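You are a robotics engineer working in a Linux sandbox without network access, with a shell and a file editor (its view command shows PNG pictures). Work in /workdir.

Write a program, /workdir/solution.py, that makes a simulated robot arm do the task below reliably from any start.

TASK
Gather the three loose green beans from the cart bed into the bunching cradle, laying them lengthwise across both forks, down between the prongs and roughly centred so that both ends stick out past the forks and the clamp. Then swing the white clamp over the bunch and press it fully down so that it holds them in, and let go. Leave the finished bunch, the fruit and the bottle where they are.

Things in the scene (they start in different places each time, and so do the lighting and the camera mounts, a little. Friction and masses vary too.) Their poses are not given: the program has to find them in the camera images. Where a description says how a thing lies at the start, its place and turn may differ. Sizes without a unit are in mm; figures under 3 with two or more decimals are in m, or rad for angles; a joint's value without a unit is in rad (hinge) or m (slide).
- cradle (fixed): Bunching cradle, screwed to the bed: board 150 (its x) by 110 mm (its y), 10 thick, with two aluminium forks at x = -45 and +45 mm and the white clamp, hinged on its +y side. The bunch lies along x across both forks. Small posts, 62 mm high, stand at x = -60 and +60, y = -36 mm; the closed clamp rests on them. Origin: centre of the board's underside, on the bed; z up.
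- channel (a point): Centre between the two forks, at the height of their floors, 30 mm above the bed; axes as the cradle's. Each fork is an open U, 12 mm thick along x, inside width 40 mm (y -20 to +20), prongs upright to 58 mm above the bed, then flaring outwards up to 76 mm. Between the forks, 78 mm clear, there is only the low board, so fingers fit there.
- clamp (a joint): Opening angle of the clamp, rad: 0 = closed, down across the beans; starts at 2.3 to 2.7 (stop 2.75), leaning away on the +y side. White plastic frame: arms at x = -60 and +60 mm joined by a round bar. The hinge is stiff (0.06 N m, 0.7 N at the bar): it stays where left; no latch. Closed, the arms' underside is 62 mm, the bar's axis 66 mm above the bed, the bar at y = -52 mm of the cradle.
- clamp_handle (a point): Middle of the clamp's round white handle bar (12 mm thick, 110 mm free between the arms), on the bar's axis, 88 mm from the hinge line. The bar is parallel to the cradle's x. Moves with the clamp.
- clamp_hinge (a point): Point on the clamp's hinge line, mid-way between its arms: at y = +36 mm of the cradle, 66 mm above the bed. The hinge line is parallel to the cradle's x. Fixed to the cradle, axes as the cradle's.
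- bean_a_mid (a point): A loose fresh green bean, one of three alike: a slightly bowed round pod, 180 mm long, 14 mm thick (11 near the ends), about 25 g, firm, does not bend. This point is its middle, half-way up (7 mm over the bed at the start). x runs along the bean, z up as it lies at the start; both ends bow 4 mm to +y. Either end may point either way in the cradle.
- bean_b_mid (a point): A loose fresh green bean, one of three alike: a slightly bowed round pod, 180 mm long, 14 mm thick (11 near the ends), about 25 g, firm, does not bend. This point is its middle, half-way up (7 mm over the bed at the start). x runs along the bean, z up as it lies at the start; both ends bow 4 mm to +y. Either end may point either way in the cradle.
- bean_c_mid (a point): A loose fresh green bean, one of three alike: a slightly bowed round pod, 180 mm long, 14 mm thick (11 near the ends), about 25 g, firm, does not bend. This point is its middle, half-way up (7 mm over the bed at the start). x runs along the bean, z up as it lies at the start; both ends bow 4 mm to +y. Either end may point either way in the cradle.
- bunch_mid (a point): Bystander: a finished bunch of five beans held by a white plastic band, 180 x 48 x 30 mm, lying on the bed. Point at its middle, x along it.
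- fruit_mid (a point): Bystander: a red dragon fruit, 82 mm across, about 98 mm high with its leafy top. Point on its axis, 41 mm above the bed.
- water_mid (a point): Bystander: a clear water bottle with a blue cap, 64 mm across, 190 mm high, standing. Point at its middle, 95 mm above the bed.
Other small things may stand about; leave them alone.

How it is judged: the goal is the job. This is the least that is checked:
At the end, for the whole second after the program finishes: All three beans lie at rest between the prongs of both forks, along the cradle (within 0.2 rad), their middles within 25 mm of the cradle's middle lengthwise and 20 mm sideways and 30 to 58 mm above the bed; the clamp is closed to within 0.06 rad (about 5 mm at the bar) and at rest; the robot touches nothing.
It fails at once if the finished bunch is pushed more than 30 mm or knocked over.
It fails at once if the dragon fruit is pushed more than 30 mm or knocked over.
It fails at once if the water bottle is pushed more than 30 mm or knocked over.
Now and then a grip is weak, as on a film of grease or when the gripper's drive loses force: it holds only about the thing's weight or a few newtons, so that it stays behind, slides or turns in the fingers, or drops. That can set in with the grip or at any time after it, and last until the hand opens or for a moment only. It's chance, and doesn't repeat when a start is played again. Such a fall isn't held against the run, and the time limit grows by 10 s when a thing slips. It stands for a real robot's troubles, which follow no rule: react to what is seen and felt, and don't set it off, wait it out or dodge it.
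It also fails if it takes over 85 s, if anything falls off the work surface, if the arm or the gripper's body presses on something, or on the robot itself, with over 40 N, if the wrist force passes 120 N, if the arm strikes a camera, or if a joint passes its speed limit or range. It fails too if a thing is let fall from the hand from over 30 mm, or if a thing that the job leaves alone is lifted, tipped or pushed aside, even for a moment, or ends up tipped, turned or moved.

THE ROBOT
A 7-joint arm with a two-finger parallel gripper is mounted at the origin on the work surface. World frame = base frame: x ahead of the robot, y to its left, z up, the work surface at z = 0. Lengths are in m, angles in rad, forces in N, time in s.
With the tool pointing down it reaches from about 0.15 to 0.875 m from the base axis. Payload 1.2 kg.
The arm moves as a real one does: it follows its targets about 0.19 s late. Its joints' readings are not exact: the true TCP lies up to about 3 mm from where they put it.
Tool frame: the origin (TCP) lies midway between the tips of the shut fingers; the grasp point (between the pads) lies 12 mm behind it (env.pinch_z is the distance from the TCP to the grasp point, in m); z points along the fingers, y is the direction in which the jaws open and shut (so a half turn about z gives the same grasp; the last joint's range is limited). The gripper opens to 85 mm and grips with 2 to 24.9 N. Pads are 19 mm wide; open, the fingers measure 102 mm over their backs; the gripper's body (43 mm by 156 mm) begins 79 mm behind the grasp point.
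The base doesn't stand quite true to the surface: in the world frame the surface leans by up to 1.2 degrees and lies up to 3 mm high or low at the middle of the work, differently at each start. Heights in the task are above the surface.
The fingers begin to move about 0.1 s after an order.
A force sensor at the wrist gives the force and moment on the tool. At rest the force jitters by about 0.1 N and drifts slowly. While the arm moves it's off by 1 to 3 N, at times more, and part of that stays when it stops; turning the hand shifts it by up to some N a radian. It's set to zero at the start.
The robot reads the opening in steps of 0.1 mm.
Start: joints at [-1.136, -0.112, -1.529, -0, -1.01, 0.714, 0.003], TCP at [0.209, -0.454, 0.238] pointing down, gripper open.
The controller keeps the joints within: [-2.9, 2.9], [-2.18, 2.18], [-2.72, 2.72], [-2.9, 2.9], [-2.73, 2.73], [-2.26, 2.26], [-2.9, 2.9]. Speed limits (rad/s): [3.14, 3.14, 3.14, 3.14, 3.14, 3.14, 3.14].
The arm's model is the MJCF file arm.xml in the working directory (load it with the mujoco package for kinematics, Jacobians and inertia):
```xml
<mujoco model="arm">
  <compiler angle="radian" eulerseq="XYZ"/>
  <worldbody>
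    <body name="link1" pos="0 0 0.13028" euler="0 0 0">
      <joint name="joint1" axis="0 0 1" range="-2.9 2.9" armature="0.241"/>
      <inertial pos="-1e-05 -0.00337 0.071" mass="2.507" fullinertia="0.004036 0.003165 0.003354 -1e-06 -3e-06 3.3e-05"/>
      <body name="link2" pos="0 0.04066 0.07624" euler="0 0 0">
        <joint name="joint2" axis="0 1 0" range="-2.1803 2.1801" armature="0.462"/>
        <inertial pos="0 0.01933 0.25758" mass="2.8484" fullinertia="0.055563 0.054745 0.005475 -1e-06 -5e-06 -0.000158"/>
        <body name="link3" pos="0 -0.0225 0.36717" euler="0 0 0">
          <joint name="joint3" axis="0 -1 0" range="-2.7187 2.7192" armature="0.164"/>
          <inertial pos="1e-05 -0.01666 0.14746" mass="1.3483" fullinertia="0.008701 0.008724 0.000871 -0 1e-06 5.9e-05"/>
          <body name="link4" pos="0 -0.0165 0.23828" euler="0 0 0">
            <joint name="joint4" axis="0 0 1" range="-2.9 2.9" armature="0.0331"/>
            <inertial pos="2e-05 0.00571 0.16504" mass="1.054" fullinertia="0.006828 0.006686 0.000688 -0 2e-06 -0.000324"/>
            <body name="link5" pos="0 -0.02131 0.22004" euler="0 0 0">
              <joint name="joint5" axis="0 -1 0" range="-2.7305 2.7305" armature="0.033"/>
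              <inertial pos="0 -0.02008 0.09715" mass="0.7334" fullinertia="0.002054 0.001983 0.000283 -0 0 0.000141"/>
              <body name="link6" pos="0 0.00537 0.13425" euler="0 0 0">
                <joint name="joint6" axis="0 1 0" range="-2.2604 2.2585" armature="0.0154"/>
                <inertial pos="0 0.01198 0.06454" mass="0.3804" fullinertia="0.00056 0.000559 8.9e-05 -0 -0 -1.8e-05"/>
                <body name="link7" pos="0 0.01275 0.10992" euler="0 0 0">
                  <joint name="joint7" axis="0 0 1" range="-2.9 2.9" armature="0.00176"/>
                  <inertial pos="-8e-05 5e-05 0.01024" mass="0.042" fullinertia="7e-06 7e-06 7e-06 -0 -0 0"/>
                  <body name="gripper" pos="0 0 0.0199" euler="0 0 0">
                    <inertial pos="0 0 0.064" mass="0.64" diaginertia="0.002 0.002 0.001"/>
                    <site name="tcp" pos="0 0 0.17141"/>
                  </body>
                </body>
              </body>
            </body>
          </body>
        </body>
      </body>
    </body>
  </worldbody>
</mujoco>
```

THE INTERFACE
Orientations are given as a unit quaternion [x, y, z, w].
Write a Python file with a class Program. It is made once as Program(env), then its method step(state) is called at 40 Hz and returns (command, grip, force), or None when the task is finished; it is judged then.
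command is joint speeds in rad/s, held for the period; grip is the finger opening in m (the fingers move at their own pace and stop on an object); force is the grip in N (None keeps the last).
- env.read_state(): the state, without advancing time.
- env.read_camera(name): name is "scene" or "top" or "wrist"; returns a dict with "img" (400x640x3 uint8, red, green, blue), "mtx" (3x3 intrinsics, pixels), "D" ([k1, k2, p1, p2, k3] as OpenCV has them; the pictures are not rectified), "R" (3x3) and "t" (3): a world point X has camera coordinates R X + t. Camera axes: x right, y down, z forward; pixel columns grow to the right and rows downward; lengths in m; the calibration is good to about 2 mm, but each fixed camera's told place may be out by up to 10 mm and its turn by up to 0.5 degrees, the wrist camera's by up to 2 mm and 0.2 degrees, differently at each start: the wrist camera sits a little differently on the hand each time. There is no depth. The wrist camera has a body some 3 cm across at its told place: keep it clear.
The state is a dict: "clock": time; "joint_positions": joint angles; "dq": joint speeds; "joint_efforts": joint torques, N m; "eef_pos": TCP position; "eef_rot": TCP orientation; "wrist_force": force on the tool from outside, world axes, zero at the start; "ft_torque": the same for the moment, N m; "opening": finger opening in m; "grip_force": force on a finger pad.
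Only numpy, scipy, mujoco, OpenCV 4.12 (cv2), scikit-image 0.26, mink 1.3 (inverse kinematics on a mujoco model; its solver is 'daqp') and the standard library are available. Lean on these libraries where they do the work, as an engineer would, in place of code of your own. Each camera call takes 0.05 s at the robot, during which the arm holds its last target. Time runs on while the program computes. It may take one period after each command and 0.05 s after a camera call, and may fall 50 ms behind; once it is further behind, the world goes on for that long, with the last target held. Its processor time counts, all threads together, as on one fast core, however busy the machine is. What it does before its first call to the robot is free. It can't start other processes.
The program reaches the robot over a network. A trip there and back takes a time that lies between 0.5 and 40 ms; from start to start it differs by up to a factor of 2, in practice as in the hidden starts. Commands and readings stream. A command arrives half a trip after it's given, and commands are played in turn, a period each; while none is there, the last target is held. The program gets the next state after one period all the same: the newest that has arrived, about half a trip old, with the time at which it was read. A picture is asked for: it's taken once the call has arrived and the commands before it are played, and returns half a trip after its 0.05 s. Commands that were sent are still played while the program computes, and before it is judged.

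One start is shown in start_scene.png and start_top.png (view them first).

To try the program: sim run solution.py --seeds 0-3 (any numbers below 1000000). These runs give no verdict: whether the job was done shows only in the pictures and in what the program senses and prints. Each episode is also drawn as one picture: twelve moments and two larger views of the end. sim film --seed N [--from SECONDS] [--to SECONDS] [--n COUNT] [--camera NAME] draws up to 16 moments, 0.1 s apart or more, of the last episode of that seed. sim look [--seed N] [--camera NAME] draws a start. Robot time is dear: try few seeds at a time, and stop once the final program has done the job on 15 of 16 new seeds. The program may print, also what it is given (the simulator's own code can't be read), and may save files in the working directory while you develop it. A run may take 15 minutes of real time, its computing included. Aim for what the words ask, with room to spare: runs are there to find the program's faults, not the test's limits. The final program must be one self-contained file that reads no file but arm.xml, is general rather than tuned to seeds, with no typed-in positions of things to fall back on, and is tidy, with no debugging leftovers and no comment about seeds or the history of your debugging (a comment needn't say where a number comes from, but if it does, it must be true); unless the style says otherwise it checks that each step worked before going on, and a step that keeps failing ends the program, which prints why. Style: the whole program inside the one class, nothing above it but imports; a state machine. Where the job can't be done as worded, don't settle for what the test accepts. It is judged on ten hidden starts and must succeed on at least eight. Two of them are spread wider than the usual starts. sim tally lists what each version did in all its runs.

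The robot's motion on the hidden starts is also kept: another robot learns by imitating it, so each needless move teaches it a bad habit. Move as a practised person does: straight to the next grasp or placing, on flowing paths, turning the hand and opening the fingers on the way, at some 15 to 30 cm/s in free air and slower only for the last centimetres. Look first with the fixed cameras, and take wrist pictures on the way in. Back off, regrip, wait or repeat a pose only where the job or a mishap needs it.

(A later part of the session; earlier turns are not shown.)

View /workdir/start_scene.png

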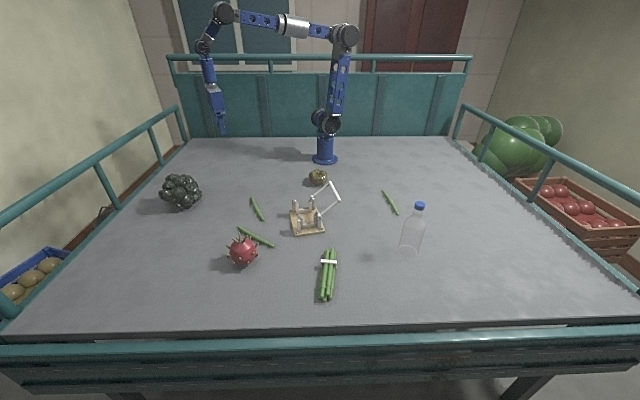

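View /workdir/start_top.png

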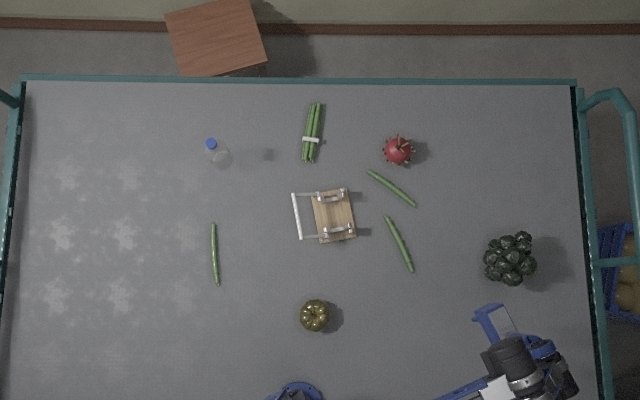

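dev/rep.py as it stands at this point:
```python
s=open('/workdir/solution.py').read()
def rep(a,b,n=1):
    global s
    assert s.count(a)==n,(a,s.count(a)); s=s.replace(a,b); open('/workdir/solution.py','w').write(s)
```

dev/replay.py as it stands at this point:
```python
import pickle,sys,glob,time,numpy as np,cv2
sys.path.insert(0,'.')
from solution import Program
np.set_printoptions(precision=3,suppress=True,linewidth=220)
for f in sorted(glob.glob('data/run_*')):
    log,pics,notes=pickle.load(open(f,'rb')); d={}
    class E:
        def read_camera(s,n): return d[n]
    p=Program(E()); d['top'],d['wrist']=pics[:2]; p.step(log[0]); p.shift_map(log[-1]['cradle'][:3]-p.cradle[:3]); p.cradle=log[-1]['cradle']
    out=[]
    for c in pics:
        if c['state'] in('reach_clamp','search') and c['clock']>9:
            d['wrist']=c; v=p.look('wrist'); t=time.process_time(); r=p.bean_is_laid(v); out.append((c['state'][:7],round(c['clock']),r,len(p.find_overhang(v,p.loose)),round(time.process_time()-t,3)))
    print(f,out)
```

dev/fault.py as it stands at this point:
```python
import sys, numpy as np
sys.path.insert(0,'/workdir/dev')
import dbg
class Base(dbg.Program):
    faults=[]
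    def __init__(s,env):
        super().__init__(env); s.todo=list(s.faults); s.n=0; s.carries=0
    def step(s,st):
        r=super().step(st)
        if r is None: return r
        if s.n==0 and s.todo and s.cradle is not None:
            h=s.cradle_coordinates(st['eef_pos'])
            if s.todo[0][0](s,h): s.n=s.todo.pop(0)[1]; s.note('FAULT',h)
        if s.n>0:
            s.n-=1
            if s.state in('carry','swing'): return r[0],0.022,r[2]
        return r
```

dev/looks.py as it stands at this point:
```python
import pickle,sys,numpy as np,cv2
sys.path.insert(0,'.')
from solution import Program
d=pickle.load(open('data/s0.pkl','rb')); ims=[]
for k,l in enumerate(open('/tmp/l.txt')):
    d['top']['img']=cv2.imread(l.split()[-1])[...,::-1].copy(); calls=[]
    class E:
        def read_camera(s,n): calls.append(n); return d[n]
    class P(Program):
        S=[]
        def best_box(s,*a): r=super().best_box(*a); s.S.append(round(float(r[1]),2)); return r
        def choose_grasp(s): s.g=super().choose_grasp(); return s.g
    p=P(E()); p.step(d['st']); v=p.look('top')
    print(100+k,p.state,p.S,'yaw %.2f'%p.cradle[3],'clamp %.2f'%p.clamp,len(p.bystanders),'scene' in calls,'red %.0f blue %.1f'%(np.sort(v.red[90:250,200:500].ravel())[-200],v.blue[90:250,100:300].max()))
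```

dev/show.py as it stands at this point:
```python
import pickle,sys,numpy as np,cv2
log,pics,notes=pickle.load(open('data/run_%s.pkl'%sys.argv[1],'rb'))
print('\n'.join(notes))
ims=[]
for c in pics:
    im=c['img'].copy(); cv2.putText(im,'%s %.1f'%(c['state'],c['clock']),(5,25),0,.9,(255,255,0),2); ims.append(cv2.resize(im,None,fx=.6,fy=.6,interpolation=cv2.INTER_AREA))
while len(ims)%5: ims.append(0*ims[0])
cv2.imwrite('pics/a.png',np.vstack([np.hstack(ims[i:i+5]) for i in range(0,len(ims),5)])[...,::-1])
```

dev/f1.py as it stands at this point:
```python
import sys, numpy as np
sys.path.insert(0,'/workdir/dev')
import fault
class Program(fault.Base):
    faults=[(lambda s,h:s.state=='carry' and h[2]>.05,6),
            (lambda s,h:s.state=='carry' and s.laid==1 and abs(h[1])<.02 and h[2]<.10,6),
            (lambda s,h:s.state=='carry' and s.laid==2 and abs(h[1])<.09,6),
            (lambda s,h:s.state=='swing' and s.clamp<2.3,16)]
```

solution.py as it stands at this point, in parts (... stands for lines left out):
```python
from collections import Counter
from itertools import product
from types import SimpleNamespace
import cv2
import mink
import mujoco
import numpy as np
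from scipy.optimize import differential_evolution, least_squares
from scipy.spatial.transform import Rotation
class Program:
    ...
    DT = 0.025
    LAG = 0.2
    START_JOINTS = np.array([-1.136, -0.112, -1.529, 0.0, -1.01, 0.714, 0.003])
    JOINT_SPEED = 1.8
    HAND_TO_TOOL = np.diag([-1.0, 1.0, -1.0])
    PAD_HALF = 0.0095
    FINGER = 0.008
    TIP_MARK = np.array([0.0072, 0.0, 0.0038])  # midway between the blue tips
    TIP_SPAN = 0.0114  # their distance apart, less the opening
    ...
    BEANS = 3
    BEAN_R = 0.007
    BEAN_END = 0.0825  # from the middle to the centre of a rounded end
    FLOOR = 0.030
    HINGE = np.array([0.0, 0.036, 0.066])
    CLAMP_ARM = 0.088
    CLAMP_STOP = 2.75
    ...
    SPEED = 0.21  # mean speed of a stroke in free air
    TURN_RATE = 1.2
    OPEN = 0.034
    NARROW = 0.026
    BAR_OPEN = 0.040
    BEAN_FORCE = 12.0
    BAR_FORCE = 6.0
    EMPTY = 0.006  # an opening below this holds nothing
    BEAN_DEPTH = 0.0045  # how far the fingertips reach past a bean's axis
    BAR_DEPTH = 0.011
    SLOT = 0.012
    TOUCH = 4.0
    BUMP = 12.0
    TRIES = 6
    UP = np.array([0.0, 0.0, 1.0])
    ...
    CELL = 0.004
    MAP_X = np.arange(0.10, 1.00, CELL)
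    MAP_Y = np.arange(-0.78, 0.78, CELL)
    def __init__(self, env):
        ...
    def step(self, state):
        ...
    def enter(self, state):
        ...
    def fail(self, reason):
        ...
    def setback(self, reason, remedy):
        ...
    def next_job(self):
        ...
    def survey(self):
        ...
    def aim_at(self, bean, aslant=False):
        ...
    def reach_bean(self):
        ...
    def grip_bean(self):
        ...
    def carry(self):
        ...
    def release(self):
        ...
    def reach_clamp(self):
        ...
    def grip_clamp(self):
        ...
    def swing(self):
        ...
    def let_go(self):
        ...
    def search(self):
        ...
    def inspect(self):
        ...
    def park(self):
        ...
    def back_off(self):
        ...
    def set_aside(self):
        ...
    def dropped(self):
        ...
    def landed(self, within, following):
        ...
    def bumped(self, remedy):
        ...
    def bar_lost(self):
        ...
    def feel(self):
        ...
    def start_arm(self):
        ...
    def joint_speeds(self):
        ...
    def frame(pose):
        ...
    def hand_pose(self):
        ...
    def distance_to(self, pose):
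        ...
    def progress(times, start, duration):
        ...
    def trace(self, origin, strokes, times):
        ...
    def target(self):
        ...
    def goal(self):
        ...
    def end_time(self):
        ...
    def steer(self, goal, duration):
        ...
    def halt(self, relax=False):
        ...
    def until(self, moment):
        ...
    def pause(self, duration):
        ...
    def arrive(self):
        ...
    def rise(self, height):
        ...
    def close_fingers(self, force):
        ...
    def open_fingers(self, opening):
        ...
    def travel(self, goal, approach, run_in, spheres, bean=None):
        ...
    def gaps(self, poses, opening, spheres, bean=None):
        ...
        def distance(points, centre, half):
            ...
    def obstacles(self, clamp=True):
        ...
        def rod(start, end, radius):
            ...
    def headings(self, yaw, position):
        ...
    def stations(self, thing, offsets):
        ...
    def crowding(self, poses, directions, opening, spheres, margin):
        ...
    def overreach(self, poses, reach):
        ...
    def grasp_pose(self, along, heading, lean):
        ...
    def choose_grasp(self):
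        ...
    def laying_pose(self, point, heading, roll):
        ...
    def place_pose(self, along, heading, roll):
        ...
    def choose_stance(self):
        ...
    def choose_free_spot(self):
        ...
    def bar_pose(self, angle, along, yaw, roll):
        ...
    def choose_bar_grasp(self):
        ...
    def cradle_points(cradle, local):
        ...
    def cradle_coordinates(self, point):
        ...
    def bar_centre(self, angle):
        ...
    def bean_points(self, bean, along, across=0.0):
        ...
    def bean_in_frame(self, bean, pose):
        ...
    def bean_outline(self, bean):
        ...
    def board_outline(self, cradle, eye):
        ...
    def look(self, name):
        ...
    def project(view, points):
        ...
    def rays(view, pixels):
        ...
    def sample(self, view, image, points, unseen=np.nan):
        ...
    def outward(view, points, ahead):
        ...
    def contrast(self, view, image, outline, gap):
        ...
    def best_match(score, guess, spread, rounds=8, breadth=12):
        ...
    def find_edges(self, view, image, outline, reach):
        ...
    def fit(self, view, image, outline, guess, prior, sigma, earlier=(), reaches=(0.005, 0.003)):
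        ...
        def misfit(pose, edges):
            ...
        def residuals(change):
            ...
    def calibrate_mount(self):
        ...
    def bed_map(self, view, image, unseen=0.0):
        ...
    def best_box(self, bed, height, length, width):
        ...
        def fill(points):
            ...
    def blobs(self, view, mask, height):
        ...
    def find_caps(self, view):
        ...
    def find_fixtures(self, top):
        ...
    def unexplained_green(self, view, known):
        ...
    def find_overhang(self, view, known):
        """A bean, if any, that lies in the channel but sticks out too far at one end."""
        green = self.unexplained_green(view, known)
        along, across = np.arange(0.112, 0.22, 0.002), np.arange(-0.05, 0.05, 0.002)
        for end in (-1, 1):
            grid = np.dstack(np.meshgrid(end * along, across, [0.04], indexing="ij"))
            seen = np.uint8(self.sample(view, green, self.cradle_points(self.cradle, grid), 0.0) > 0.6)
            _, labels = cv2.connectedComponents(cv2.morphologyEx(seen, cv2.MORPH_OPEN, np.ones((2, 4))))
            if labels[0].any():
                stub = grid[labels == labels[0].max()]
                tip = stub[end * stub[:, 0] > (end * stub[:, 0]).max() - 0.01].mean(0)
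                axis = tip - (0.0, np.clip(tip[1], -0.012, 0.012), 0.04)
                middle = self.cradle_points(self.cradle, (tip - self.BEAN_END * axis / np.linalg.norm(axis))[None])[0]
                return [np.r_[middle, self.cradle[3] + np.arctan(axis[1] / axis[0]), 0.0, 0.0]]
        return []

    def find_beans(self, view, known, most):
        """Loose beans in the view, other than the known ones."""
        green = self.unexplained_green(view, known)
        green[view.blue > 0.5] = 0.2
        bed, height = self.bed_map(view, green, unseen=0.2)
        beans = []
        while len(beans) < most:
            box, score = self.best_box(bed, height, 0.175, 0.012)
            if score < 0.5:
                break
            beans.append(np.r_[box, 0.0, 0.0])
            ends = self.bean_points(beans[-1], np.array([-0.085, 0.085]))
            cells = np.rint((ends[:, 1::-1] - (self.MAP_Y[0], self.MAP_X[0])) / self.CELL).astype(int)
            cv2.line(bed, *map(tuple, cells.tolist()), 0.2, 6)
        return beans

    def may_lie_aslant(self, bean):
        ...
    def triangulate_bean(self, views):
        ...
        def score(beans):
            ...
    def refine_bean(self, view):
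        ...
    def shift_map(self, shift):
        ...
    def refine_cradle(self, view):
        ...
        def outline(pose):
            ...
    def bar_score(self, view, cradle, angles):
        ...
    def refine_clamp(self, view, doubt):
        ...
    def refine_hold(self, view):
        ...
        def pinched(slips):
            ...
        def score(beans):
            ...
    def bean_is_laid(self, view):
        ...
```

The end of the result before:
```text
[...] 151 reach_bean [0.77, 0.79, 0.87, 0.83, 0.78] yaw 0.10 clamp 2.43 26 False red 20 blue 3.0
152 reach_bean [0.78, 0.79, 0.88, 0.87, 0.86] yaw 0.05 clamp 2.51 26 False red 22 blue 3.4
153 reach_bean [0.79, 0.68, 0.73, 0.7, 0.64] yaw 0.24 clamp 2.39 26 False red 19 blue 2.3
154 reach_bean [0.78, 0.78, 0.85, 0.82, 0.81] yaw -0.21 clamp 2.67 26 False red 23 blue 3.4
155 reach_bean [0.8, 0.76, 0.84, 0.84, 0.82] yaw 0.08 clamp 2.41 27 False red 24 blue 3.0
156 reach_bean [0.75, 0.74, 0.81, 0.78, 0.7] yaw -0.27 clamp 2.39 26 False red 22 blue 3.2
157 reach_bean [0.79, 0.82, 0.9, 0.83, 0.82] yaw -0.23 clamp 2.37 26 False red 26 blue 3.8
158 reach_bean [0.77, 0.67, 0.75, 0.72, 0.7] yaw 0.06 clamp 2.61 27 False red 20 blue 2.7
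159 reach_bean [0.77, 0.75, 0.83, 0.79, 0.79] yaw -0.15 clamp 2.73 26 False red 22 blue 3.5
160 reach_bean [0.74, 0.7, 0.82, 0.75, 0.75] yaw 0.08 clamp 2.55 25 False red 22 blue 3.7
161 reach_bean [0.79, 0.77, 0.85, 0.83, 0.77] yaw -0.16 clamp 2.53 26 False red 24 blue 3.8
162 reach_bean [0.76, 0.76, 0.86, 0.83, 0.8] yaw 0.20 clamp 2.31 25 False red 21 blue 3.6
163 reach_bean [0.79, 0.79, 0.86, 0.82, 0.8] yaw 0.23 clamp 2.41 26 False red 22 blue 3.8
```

```bash
cd /workdir; cat > dev/l2.py <<'E'
import pickle,sys,numpy as np,cv2
sys.path.insert(0,'.')
from solution import Program
d=pickle.load(open('data/s0.pkl','rb')); ims=[]; L=open('/tmp/l.txt').read().splitlines()
class E:
    def read_camera(s,n): return d[n]
for k in (106,115,117,138,139,158):
    d['top']['img']=cv2.imread(L[k-100].split()[-1])[...,::-1].copy()
    p=Program(E()); p.step(d['st']); v=p.look('top'); im=d['top']['img'].copy()
    for s in p.bystanders:
        u,w=p.project(v,s[:3]); cv2.circle(im,(int(u+.5),int(w+.5)),int(s[3]*350),(255,255,0),1)
    ims.append(im)
for r,t in (('25898',20.0),('20172',25.5),('20172',26.3)):
    log,pics,notes=pickle.load(open('data/run_%s.pkl'%r,'rb')); d['top'],d['wrist']=pics[:2]
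    p=Program(E()); p.step(log[0]); p.shift_map(log[-1]['cradle'][:3]-p.cradle[:3]); p.cradle=log[-1]['cradle']
    d['wrist']=min(pics,key=lambda c:abs(c['clock']-t)); v=p.look('wrist'); print(p.find_overhang(v,[]),p.cradle)
    im=d['wrist']['img'].copy(); im[...,0]=p.unexplained_green(v,[])*255
    for u,w in np.c_[p.project(v,p.cradle_points(p.cradle,np.array([[-.112,y,.04] for y in(-.05,0,.05)])))]: cv2.circle(im,(int(u),int(w)),2,(255,255,255),-1)
    ims.append(im)
cv2.imwrite('pics/a.png',np.vstack([np.hstack(ims[r*3:r*3+3]) for r in range(3)])[...,::-1])
E
python dev/l2.py
```

View /workdir/pics/a.png

```text
[] [ 6.52823153e-01 -7.45974562e-02 -5.97525197e-04  1.91180977e-01]
[] [ 5.61299911e-01  2.91008925e-02 -3.60338424e-04  1.95378516e-01]
[] [ 5.61299911e-01  2.91008925e-02 -3.60338424e-04  1.95378516e-01]
```

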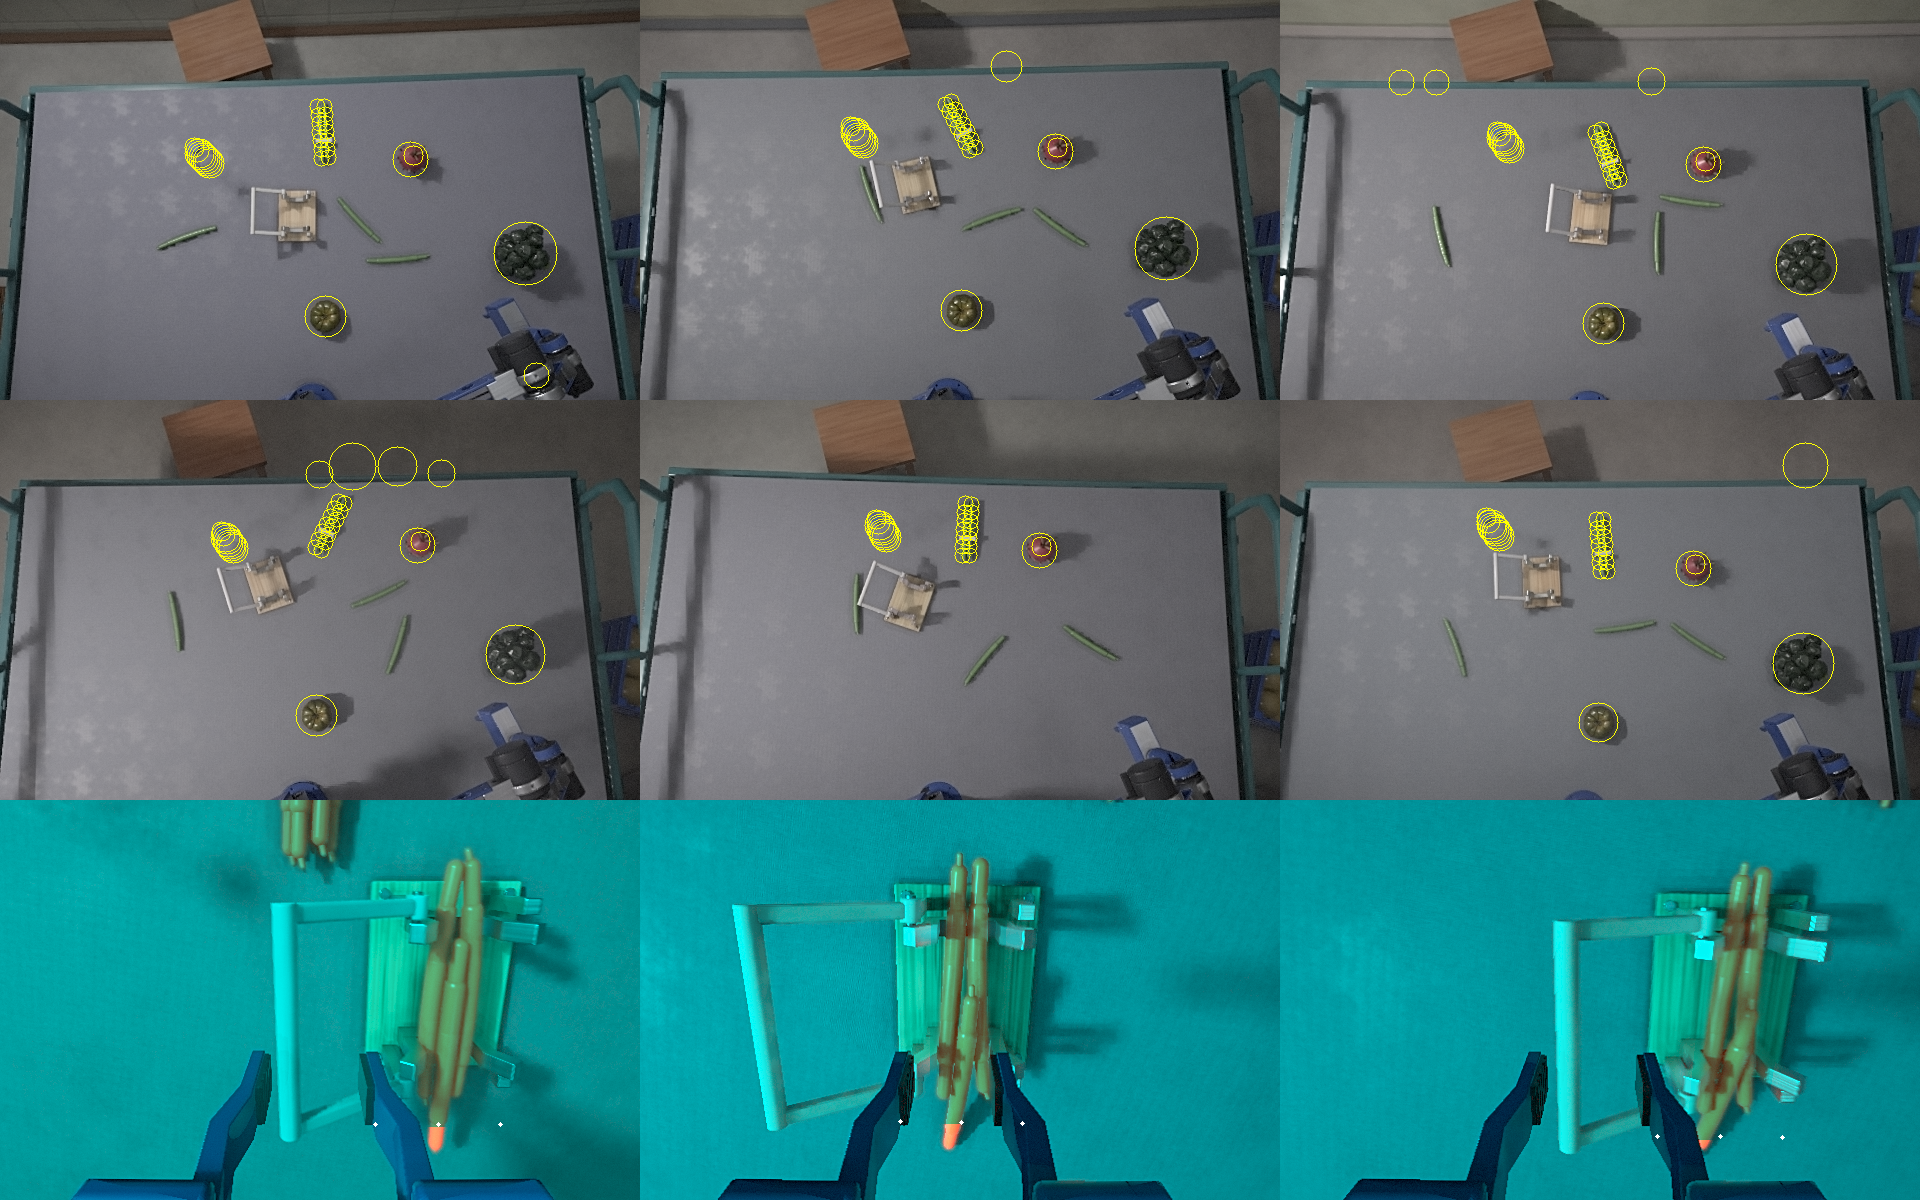

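```bash
cd /workdir; python - <<'E'
import sys; sys.path.insert(0,'dev')
from rep import rep
rep('''            if labels[0].any():
                stub = grid[labels == labels[0].max()]
''','''            adjoining = labels[along < 0.13].max()
            if adjoining:
                stub = grid[labels == adjoining]
''')
rep("if score < 0.5:","if score < 0.45:")
E
python dev/replay.py; cat > dev/f3.py <<'E'
import sys, numpy as np
sys.path.insert(0,'/workdir/dev')
import fault
class Program(fault.Base):
    "first bean: turned and slid in the hand; third: dropped just short of the cradle"
    faults=[(lambda s,h:s.state=='carry' and s.laid==2 and abs(h[1])<.085,5)]
    first=True
    def choose_grasp(s):
        g=super().choose_grasp()
        if s.first: g=g+[.016,0,-.3]
        return g
    def choose_stance(s):
        if s.first: s.first=False; s.held=np.array([0,0,.0045,0,0,s.held[5]])
        return super().choose_stance()
E
sim run dev/f3.py --seeds 8,5,2; cat solution.py | sed -n 1,420p
```

```text
data/run_13838.pkl [('search', 19, True, 0, 0.007), ('search', 26, False, 0, 0.007), ('search', 29, False, 0, 0.006)]
data/run_13839.pkl [('search', 16, True, 0, 0.008), ('search', 23, False, 0, 0.005), ('search', 25, False, 0, 0.006), ('reach_c', 29, True, 0, 0.006), ('reach_c', 30, True, 0, 0.007)]
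data/run_20172.pkl [('search', 19, True, 0, 0.008), ('search', 25, False, 1, 0.007), ('reach_c', 26, False, 1, 0.008)]
data/run_20173.pkl [('search', 16, True, 0, 0.007), ('search', 23, False, 0, 0.005), ('search', 33, False, 0, 0.007), ('reach_c', 38, True, 0, 0.008), ('reach_c', 38, True, 0, 0.007)]
data/run_25898.pkl [('reach_c', 20, True, 0, 0.007), ('reach_c', 20, False, 1, 0.006), ('reach_c', 24, False, 1, 0.007)]
data/run_25900.pkl [('search', 13, False, 1, 0.008), ('reach_c', 32, True, 0, 0.007), ('reach_c', 32, True, 0, 0.007), ('reach_c', 35, True, 0, 0.008)]
data/run_5184.pkl [('reach_c', 19, True, 0, 0.007), ('reach_c', 19, True, 0, 0.008)]
data/run_6386.pkl [('reach_c', 20, True, 0, 0.008), ('reach_c', 20, True, 0, 0.007)]
data/run_6388.pkl [('reach_c', 27, True, 0, 0.007), ('reach_c', 28, True, 0, 0.006)]
data/run_6389.pkl [('reach_c', 20, True, 0, 0.007), ('reach_c', 21, True, 0, 0.006)]
data/run_6390.pkl [('reach_c', 23, True, 0, 0.007), ('reach_c', 23, True, 0, 0.007)]
seed 8: ran (55.5 s, 1.13 s of it while the program computed)
  peaks (forces smoothed over 0.04 s; joint_speed as a share of its limit): {'wrist_N': 2.91, 'joint_speed': 0.55}
  printed:
    4.9 s, carry: the bean moved in the fingers
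    18.2 s, carry: the bean moved in the fingers
    18.4 s, set_aside: the bean slipped out
    23.9 s, grip_bean: the fingers missed the bean
    29.9 s, grip_bean: the fingers missed the bean
    35.9 s, grip_bean: the fingers missed the bean
    42.0 s, grip_bean: the fingers missed the bean
    48.1 s, grip_bean: the fingers missed the bean
    Stopped in grip_bean: the fingers missed the bean, 6 times.
    /workdir/data/run_32499.pkl
seed 5: ran (37.11 s, 0.19 s of it while the program computed)
  peaks (forces smoothed over 0.04 s; joint_speed as a share of its limit): {'wrist_N': 10.15, 'joint_speed': 0.57}
  printed:
    5.0 s, carry: the bean moved in the fingers
    17.8 s, carry: the bean moved in the fingers
    18.0 s, set_aside: the bean slipped out
    Bunch clamped after 35.7 s.
    /workdir/data/run_32502.pkl
seed 2: ran (24.77 s, 0.05 s of it while the program computed)
  peaks (forces smoothed over 0.04 s; joint_speed as a share of its limit): {'wrist_N': 10.21, 'joint_speed': 0.22}
  printed:
    4.8 s, carry: the bean moved in the fingers
    16.5 s, carry: the bean moved in the fingers
    16.7 s, carry: the bean slipped out
    Bunch clamped after 23.4 s.
    /workdir/data/run_32503.pkl
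seed 2 drawn, picture: /workdir/pics/film_28_2.png
seed 5 drawn, picture: /workdir/pics/film_28_5.png
seed 8 drawn, picture: /workdir/pics/film_28_8.png
3 run
from collections import Counter
from itertools import product
from types import SimpleNamespace

import cv2
import mink
import mujoco
import numpy as np
from scipy.optimize import differential_evolution, least_squares
from scipy.spatial.transform import Rotation


class Program:
    """Lays three beans in the bunching cradle and closes its clamp.

    A state machine. Each state is a generator that yields once a period and
    returns the next state; its guard may cut it short.

        survey -> reach_bean -> grip_bean -> carry -> release -> (next bean)
               -> reach_clamp -> grip_clamp -> swing -> let_go -> done
        after a mishap: search, inspect, park, back_off, set_aside

    The hand frame has its origin at the TCP, x towards the wrist camera, y
    along the jaws' travel and z up the fingers. Poses are arrays:
        hand    x, y, z, yaw, roll, pitch
        bean    x, y, z, yaw, pitch, bow
        cradle  x, y, z, yaw
    """

    # Robot
    DT = 0.025
    LAG = 0.2
    START_JOINTS = np.array([-1.136, -0.112, -1.529, 0.0, -1.01, 0.714, 0.003])
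    JOINT_SPEED = 1.8
    HAND_TO_TOOL = np.diag([-1.0, 1.0, -1.0])
    PAD_HALF = 0.0095
    FINGER = 0.008
    TIP_MARK = np.array([0.0072, 0.0, 0.0038])  # midway between the blue tips
    TIP_SPAN = 0.0114  # their distance apart, less the opening

    # Things
    BEANS = 3
    BEAN_R = 0.007
    BEAN_END = 0.0825  # from the middle to the centre of a rounded end
    FLOOR = 0.030
    HINGE = np.array([0.0, 0.036, 0.066])
    CLAMP_ARM = 0.088
    CLAMP_STOP = 2.75

    # Handling
    SPEED = 0.21  # mean speed of a stroke in free air
    TURN_RATE = 1.2
    OPEN = 0.034
    NARROW = 0.026
    BAR_OPEN = 0.040
    BEAN_FORCE = 12.0
    BAR_FORCE = 6.0
    EMPTY = 0.006  # an opening below this holds nothing
    BEAN_DEPTH = 0.0045  # how far the fingertips reach past a bean's axis
    BAR_DEPTH = 0.011
    SLOT = 0.012
    TOUCH = 4.0
    BUMP = 12.0
    TRIES = 6
    UP = np.array([0.0, 0.0, 1.0])

    # Map of the bed, as seen from above
    CELL = 0.004
    MAP_X = np.arange(0.10, 1.00, CELL)
    MAP_Y = np.arange(-0.78, 0.78, CELL)

    def __init__(self, env):
        self.env = env
        model = mujoco.MjModel.from_xml_path("arm.xml")
        self.arm = mink.Configuration(model)
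        self.tcp_task = mink.FrameTask("tcp", "site", 1.0, 0.3)
        self.posture_task = mink.PostureTask(model, 3e-3 * np.array([0, 0, 0, 1, 1, 0, 0]), gain=0.1)
        self.limits = [mink.ConfigurationLimit(model, min_distance_from_limits=0.03)]

        self.time, self.pace = 0.0, 1.0
        self.origin = self.home = None
        self.strokes = []
        self.opening, self.force = 0.085, self.BEAN_FORCE
        self.rest_force = np.zeros(3)
        self.load = np.zeros(3)

        self.mount = None
        self.mount_error = np.zeros(3)
        self.top_error = np.zeros(3)
        self.cradle = self.bunch = self.bystanders = self.clamp = None
        self.board_edges = []
        self.loose, self.bean, self.held = [], None, None
        self.bean_edges, self.aslant = [], False
        self.laid, self.first_y, self.unchecked = 0, self.SLOT, False
        self.bar_grasp, self.pressed = None, False

        self.setbacks = Counter()
        self.sensed = None
        self.enter("survey")

    # ---------------------------------------------------------- state machine

    def step(self, state):
        self.sensed = state
        if self.origin is None:
            self.start_arm()
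        self.feel()
        if self.guard and (following := self.guard()):
            self.enter(following)
        while self.state not in ("done", "failed"):
            try:
                next(self.routine)
                return self.joint_speeds(), self.opening, self.force
            except StopIteration as end:
                self.enter(end.value)
        return None

    def enter(self, state):
        self.state, self.guard, self.top_pace = state, None, 1.0
        if state not in ("done", "failed"):
            self.routine = getattr(self, state)()

    def fail(self, reason):
        print(f"Stopped in {self.state}: {reason}.")
        return "failed"

    def setback(self, reason, remedy):
        """Stops the arm and names the state that puts things right."""
        self.halt()
        self.setbacks[reason] += 1
        if self.setbacks[reason] >= self.TRIES:
            return self.fail(f"{reason}, {self.TRIES} times")
        print(f"{self.sensed['clock']:.1f} s, {self.state}: {reason}")
        return remedy

    def next_job(self):
        if self.laid >= self.BEANS:
            return "reach_clamp"
        return "reach_bean" if self.loose else self.setback("a bean is missing", "park")

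    # ------------------------------------------------------------ bean states

    def survey(self):
        """Finds the things on the bed with the fixed cameras."""
        top = self.look("top")
        first = self.cradle is None
        if first:
            self.calibrate_mount()
            missing = self.find_fixtures(top)
            if missing:
                yield from self.pause(0.2)
                return self.setback(f"cannot see the {missing}", "survey")
        beans = self.find_beans(top, [], self.BEANS)
        if not first:
            self.laid = self.BEANS - len(beans)
            for index, bean in enumerate(beans):
                self.loose = beans[:index] + beans[index + 1:]
                if self.may_lie_aslant(bean):
                    self.aim_at(bean)
                    return "inspect"
        self.bean, self.loose = None, beans
        return self.next_job()

    def aim_at(self, bean, aslant=False):
        self.bean, self.aslant, self.bean_edges = bean, aslant, []

    def reach_bean(self):
        """Goes to the nearest loose bean, refining its pose on the way in."""
        if self.bean is None:
            self.loose.sort(key=lambda bean: np.linalg.norm(bean[:2] - self.goal()[:2]))
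            self.aim_at(self.loose.pop(0))
        grasp = self.choose_grasp()
        goal = self.grasp_pose(*grasp)
        start = self.time
        overhead, end = self.travel(goal, self.frame(goal)[:, 2], 0.10, self.obstacles())
        self.guard = lambda: self.landed(0.007, "grip_bean") or self.bumped("search")
        if self.unchecked:
            yield from self.until(start + 0.6)
            if not self.bean_is_laid(self.look("wrist")):
                self.laid -= 1
                self.loose.append(self.bean)
                return self.setback("the bean is not in the channel", "search")
        self.opening = self.OPEN

        if self.aslant:
            self.opening = self.NARROW
            yield from self.until(overhead)
            self.top_pace = 0.6
        else:
            for moment, blend in ((overhead - 0.1, 0.45), (end - 0.3, 0.3)):
                yield from self.until(moment)
                if self.refine_bean(self.look("wrist")):
                    self.steer(self.grasp_pose(*grasp), blend)
                elif not self.bean_edges:
                    return self.setback("the bean is not where expected", "search")
            self.opening = self.NARROW
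        yield from self.arrive()
        return "grip_bean"

    def grip_bean(self):
        yield from self.close_fingers(self.BEAN_FORCE)
        if not self.EMPTY < self.sensed["opening"] < 0.02:
            return self.setback("the fingers missed the bean", "search")
        self.held = self.bean_in_frame(self.bean, self.hand_pose())
        self.held[1] = 0.0
        return "carry"

    def carry(self):
        """Takes the bean over the cradle and lowers it between the prongs."""
        stance = self.choose_stance()
        if stance is None:
            return "set_aside"
        goal = self.place_pose(*stance)
        overhead, _ = self.travel(goal, self.UP, 0.125 - self.FLOOR - 0.002, self.obstacles(), self.held)
        self.guard = lambda: self.dropped() or self.landed(0.012, "release") or self.bumped("back_off")

        moments = [overhead - 0.2] if self.board_edges else [overhead - 0.3, overhead + 0.15]
        for moment in moments:
            yield from self.until(moment)
            view = self.look("wrist")
            self.refine_cradle(view)
            before = self.held
            if not self.refine_hold(view):
                return self.setback("the bean slipped out", "search")
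            if abs(self.held[0] - before[0]) > 0.008 or abs(self.held[4] - before[4]) > 0.15:
                return self.setback("the bean moved in the fingers", "carry")
            self.steer(self.place_pose(*stance), 0.4)
        if not self.board_edges:
            return self.setback("cannot see the cradle from the hand", "back_off")
        yield from self.arrive()
        return "release"

    def release(self):
        yield from self.open_fingers(self.sensed["opening"] + 0.005)
        self.laid += 1
        self.bean = self.held = None
        self.unchecked = True
        return self.next_job()

    # ----------------------------------------------------------- clamp states

    def reach_clamp(self):
        """Brings the open fingers down over the clamp's bar."""
        self.bar_grasp = self.choose_bar_grasp()
        goal = self.bar_pose(self.clamp, *self.bar_grasp)
        start = self.time
        overhead, _ = self.travel(goal, self.frame(goal)[:, 2], 0.05, self.obstacles())
        self.guard = lambda: self.bumped("back_off")
        yield from self.until(min(start + 0.55, overhead))
        self.opening = self.BAR_OPEN
        yield from self.until(overhead)
        view = self.look("wrist")
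        if self.unchecked and not self.bean_is_laid(view):
            self.laid -= 1
            return self.setback("the bean is not in the channel", "search")
        self.refine_clamp(view, doubt=0.3)
        self.steer(self.bar_pose(self.clamp, *self.bar_grasp), 0.3)
        yield from self.arrive()
        return "grip_clamp"

    def grip_clamp(self):
        yield from self.close_fingers(self.BAR_FORCE)
        if not self.EMPTY < self.sensed["opening"] < 0.02:
            return self.setback("the fingers missed the bar", "back_off")
        return "swing"

    def swing(self):
        """Follows the bar's arc and presses on until the posts push back."""
        self.guard = self.bar_lost
        self.halt()
        along, yaw, roll = self.bar_grasp
        start, rate, drag, resisted = self.clamp, 0.0, 1.0, 0
        # The bar rolls up the pads as it turns, so the hand may have to go on past zero.
        while self.clamp > -0.25 and resisted < 2:
            rate = min(rate + 5.0 * self.DT, 1.9, 0.2 + 3.5 * max(self.clamp + 0.03, 0.0))
            self.clamp -= rate * self.DT
            lean = roll * np.clip(self.clamp / max(start, 0.5), 0.0, 1.0)
            self.origin = self.bar_pose(self.clamp, along, yaw, lean)
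            yield
            if self.clamp > 0.1:
                drag += 0.15 * (np.clip(self.load[2], 0.0, 2.5) - drag)
            else:
                resisted = resisted + 1 if self.load[2] > drag + 0.75 * self.TOUCH else 0
        self.clamp, self.pressed = 0.0, resisted >= 2
        return "let_go"

    def let_go(self):
        """Lifts the hand clear and checks that the clamp has stayed down."""
        self.halt(relax=True)
        yield from self.open_fingers(0.02)
        self.steer(self.goal() + np.r_[0.09 * self.UP, 0, 0, 0], 0.7)
        yield from self.arrive()
        self.refine_clamp(self.look("wrist"), doubt=1.0)
        if self.clamp > 0.3 or not self.pressed:
            return self.setback("the clamp is not fully down", "reach_clamp")
        print(f"Bunch clamped after {self.sensed['clock']:.1f} s.")
        return "done"

    # -------------------------------------------------------- recovery states

    def search(self):
        """Rises and looks for the bean that got away."""
        along, across, height = self.cradle_coordinates(self.hand_pose()[:3])
        over_cradle = abs(along) < 0.1 and abs(across) < 0.13
        dropped_in = self.held is not None and abs(along) < 0.04 and abs(across) < 0.03
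        self.bean = self.held = None
        self.opening = self.OPEN if height > 0.09 else max(self.sensed["opening"], 0.02)
        if over_cradle:
            _, end = self.travel(self.stations(self.cradle, [0.0])[0], self.UP, 0.0, self.obstacles())
            yield from self.until(end - 0.3)
            self.opening = 0.085
            yield from self.arrive()
        else:
            yield from self.rise(0.15)

        view = self.look("wrist")
        strays = self.find_beans(view, self.loose, 1)
        if over_cradle and not strays:
            strays = self.find_overhang(view, self.loose)
        if strays:
            self.aim_at(strays[0])
            return "inspect" if self.may_lie_aslant(self.bean) else "reach_bean"
        if dropped_in and self.bean_is_laid(view):
            self.laid += 1
            return self.next_job()
        return "park"

    def inspect(self):
        """Looks from both sides at a bean that may lie on top of something."""
        self.opening = 0.085
        self.guard = lambda: self.bumped("search")
        views = []
        for station in sorted(self.stations(self.bean, [-0.06, 0.06]), key=self.distance_to):
            self.travel(station, self.UP, 0.0, self.obstacles())
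            yield from self.arrive()
            views.append(self.look("wrist"))
        if not self.triangulate_bean(views):
            return self.setback("cannot make out the fallen bean", "park")
        return "reach_bean"

    def park(self):
        """Takes the arm out of the top camera's way."""
        self.travel(self.home, self.UP, 0.0, self.obstacles())
        yield from self.arrive()
        return "survey"

    def back_off(self):
        """Lifts clear of the cradle and looks at it afresh."""
        if self.held is None:
            yield from self.open_fingers(self.OPEN)
        else:
            self.guard = self.dropped
        yield from self.rise(0.19 if self.held is None else 0.15)
        view = self.look("wrist")
        self.refine_cradle(view)
        if self.held is None:
            self.refine_clamp(view, doubt=1.0)
            return "reach_clamp"
        return "carry" if self.refine_hold(view) else self.setback("the bean slipped out", "search")

    def set_aside(self):
        """Puts down a bean that cannot enter the cradle as it is held."""
        self.setbacks["regrasp"] += 1
        if self.setbacks["regrasp"] >= self.TRIES:
            return self.fail("the bean cannot be held in a way that fits the cradle")
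        spot, goal = self.choose_free_spot()
        self.aim_at(spot)
        self.travel(goal, self.UP, 0.06, self.obstacles(), self.held)
        self.guard = self.dropped
        while self.time < self.end_time() + self.LAG and self.load[2] < self.BUMP:
            yield
        self.halt(relax=True)
        self.guard = None
        yield from self.open_fingers(self.OPEN)
        self.held = None
        return "reach_bean"

    # ----------------------------------------------------------------- guards

    def dropped(self):
        if self.sensed["opening"] < self.EMPTY:
            return self.setback("the bean slipped out", "search")

    def landed(self, within, following):
        """The hand has touched down a little before the planned depth."""
        near = self.time > self.end_time() - 0.5 and self.distance_to(self.goal()) < within
        if near and self.load[2] > self.TOUCH:
            self.halt(relax=True)
            return following

    def bumped(self, remedy):
        if self.distance_to(self.origin) > 0.005 and np.linalg.norm(self.load) > self.BUMP:
            self.halt(relax=True)
            return self.setback("the hand met something", remedy)

    def bar_lost(self):
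        if self.sensed["opening"] < self.EMPTY:
            return self.setback("the bar slipped out", "back_off")
        if np.linalg.norm(self.load) > 2.5 * self.BUMP:
            self.halt(relax=True)
            return self.setback("the clamp jams", "back_off")

    def feel(self):
        """Smooths the wrist force and takes off the sensor's offset, learnt in free air."""
        force = self.sensed["wrist_force"]
        if self.strokes and min(self.distance_to(self.origin), self.distance_to(self.goal())) > 0.03:
            self.rest_force += 0.06 * np.clip(force - self.rest_force, -2.0, 2.0)
        self.load += 0.6 * (force - self.rest_force - self.load)

    # ----------------------------------------------------------------- motion

    def start_arm(self):
        """At rest the readings lie a few mrad off the controller's target."""
        joints = self.sensed["joint_positions"]
        at_start = np.allclose(joints, self.START_JOINTS, atol=0.015)
        self.arm.update(self.START_JOINTS if at_start else joints)
        tcp = self.arm.get_transform_frame_to_world("tcp", "site")
        hand = Rotation.from_matrix(tcp.rotation().as_matrix() @ self.HAND_TO_TOOL)
        self.origin = self.home = np.r_[tcp.translation(), hand.as_euler("ZXY")]
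```

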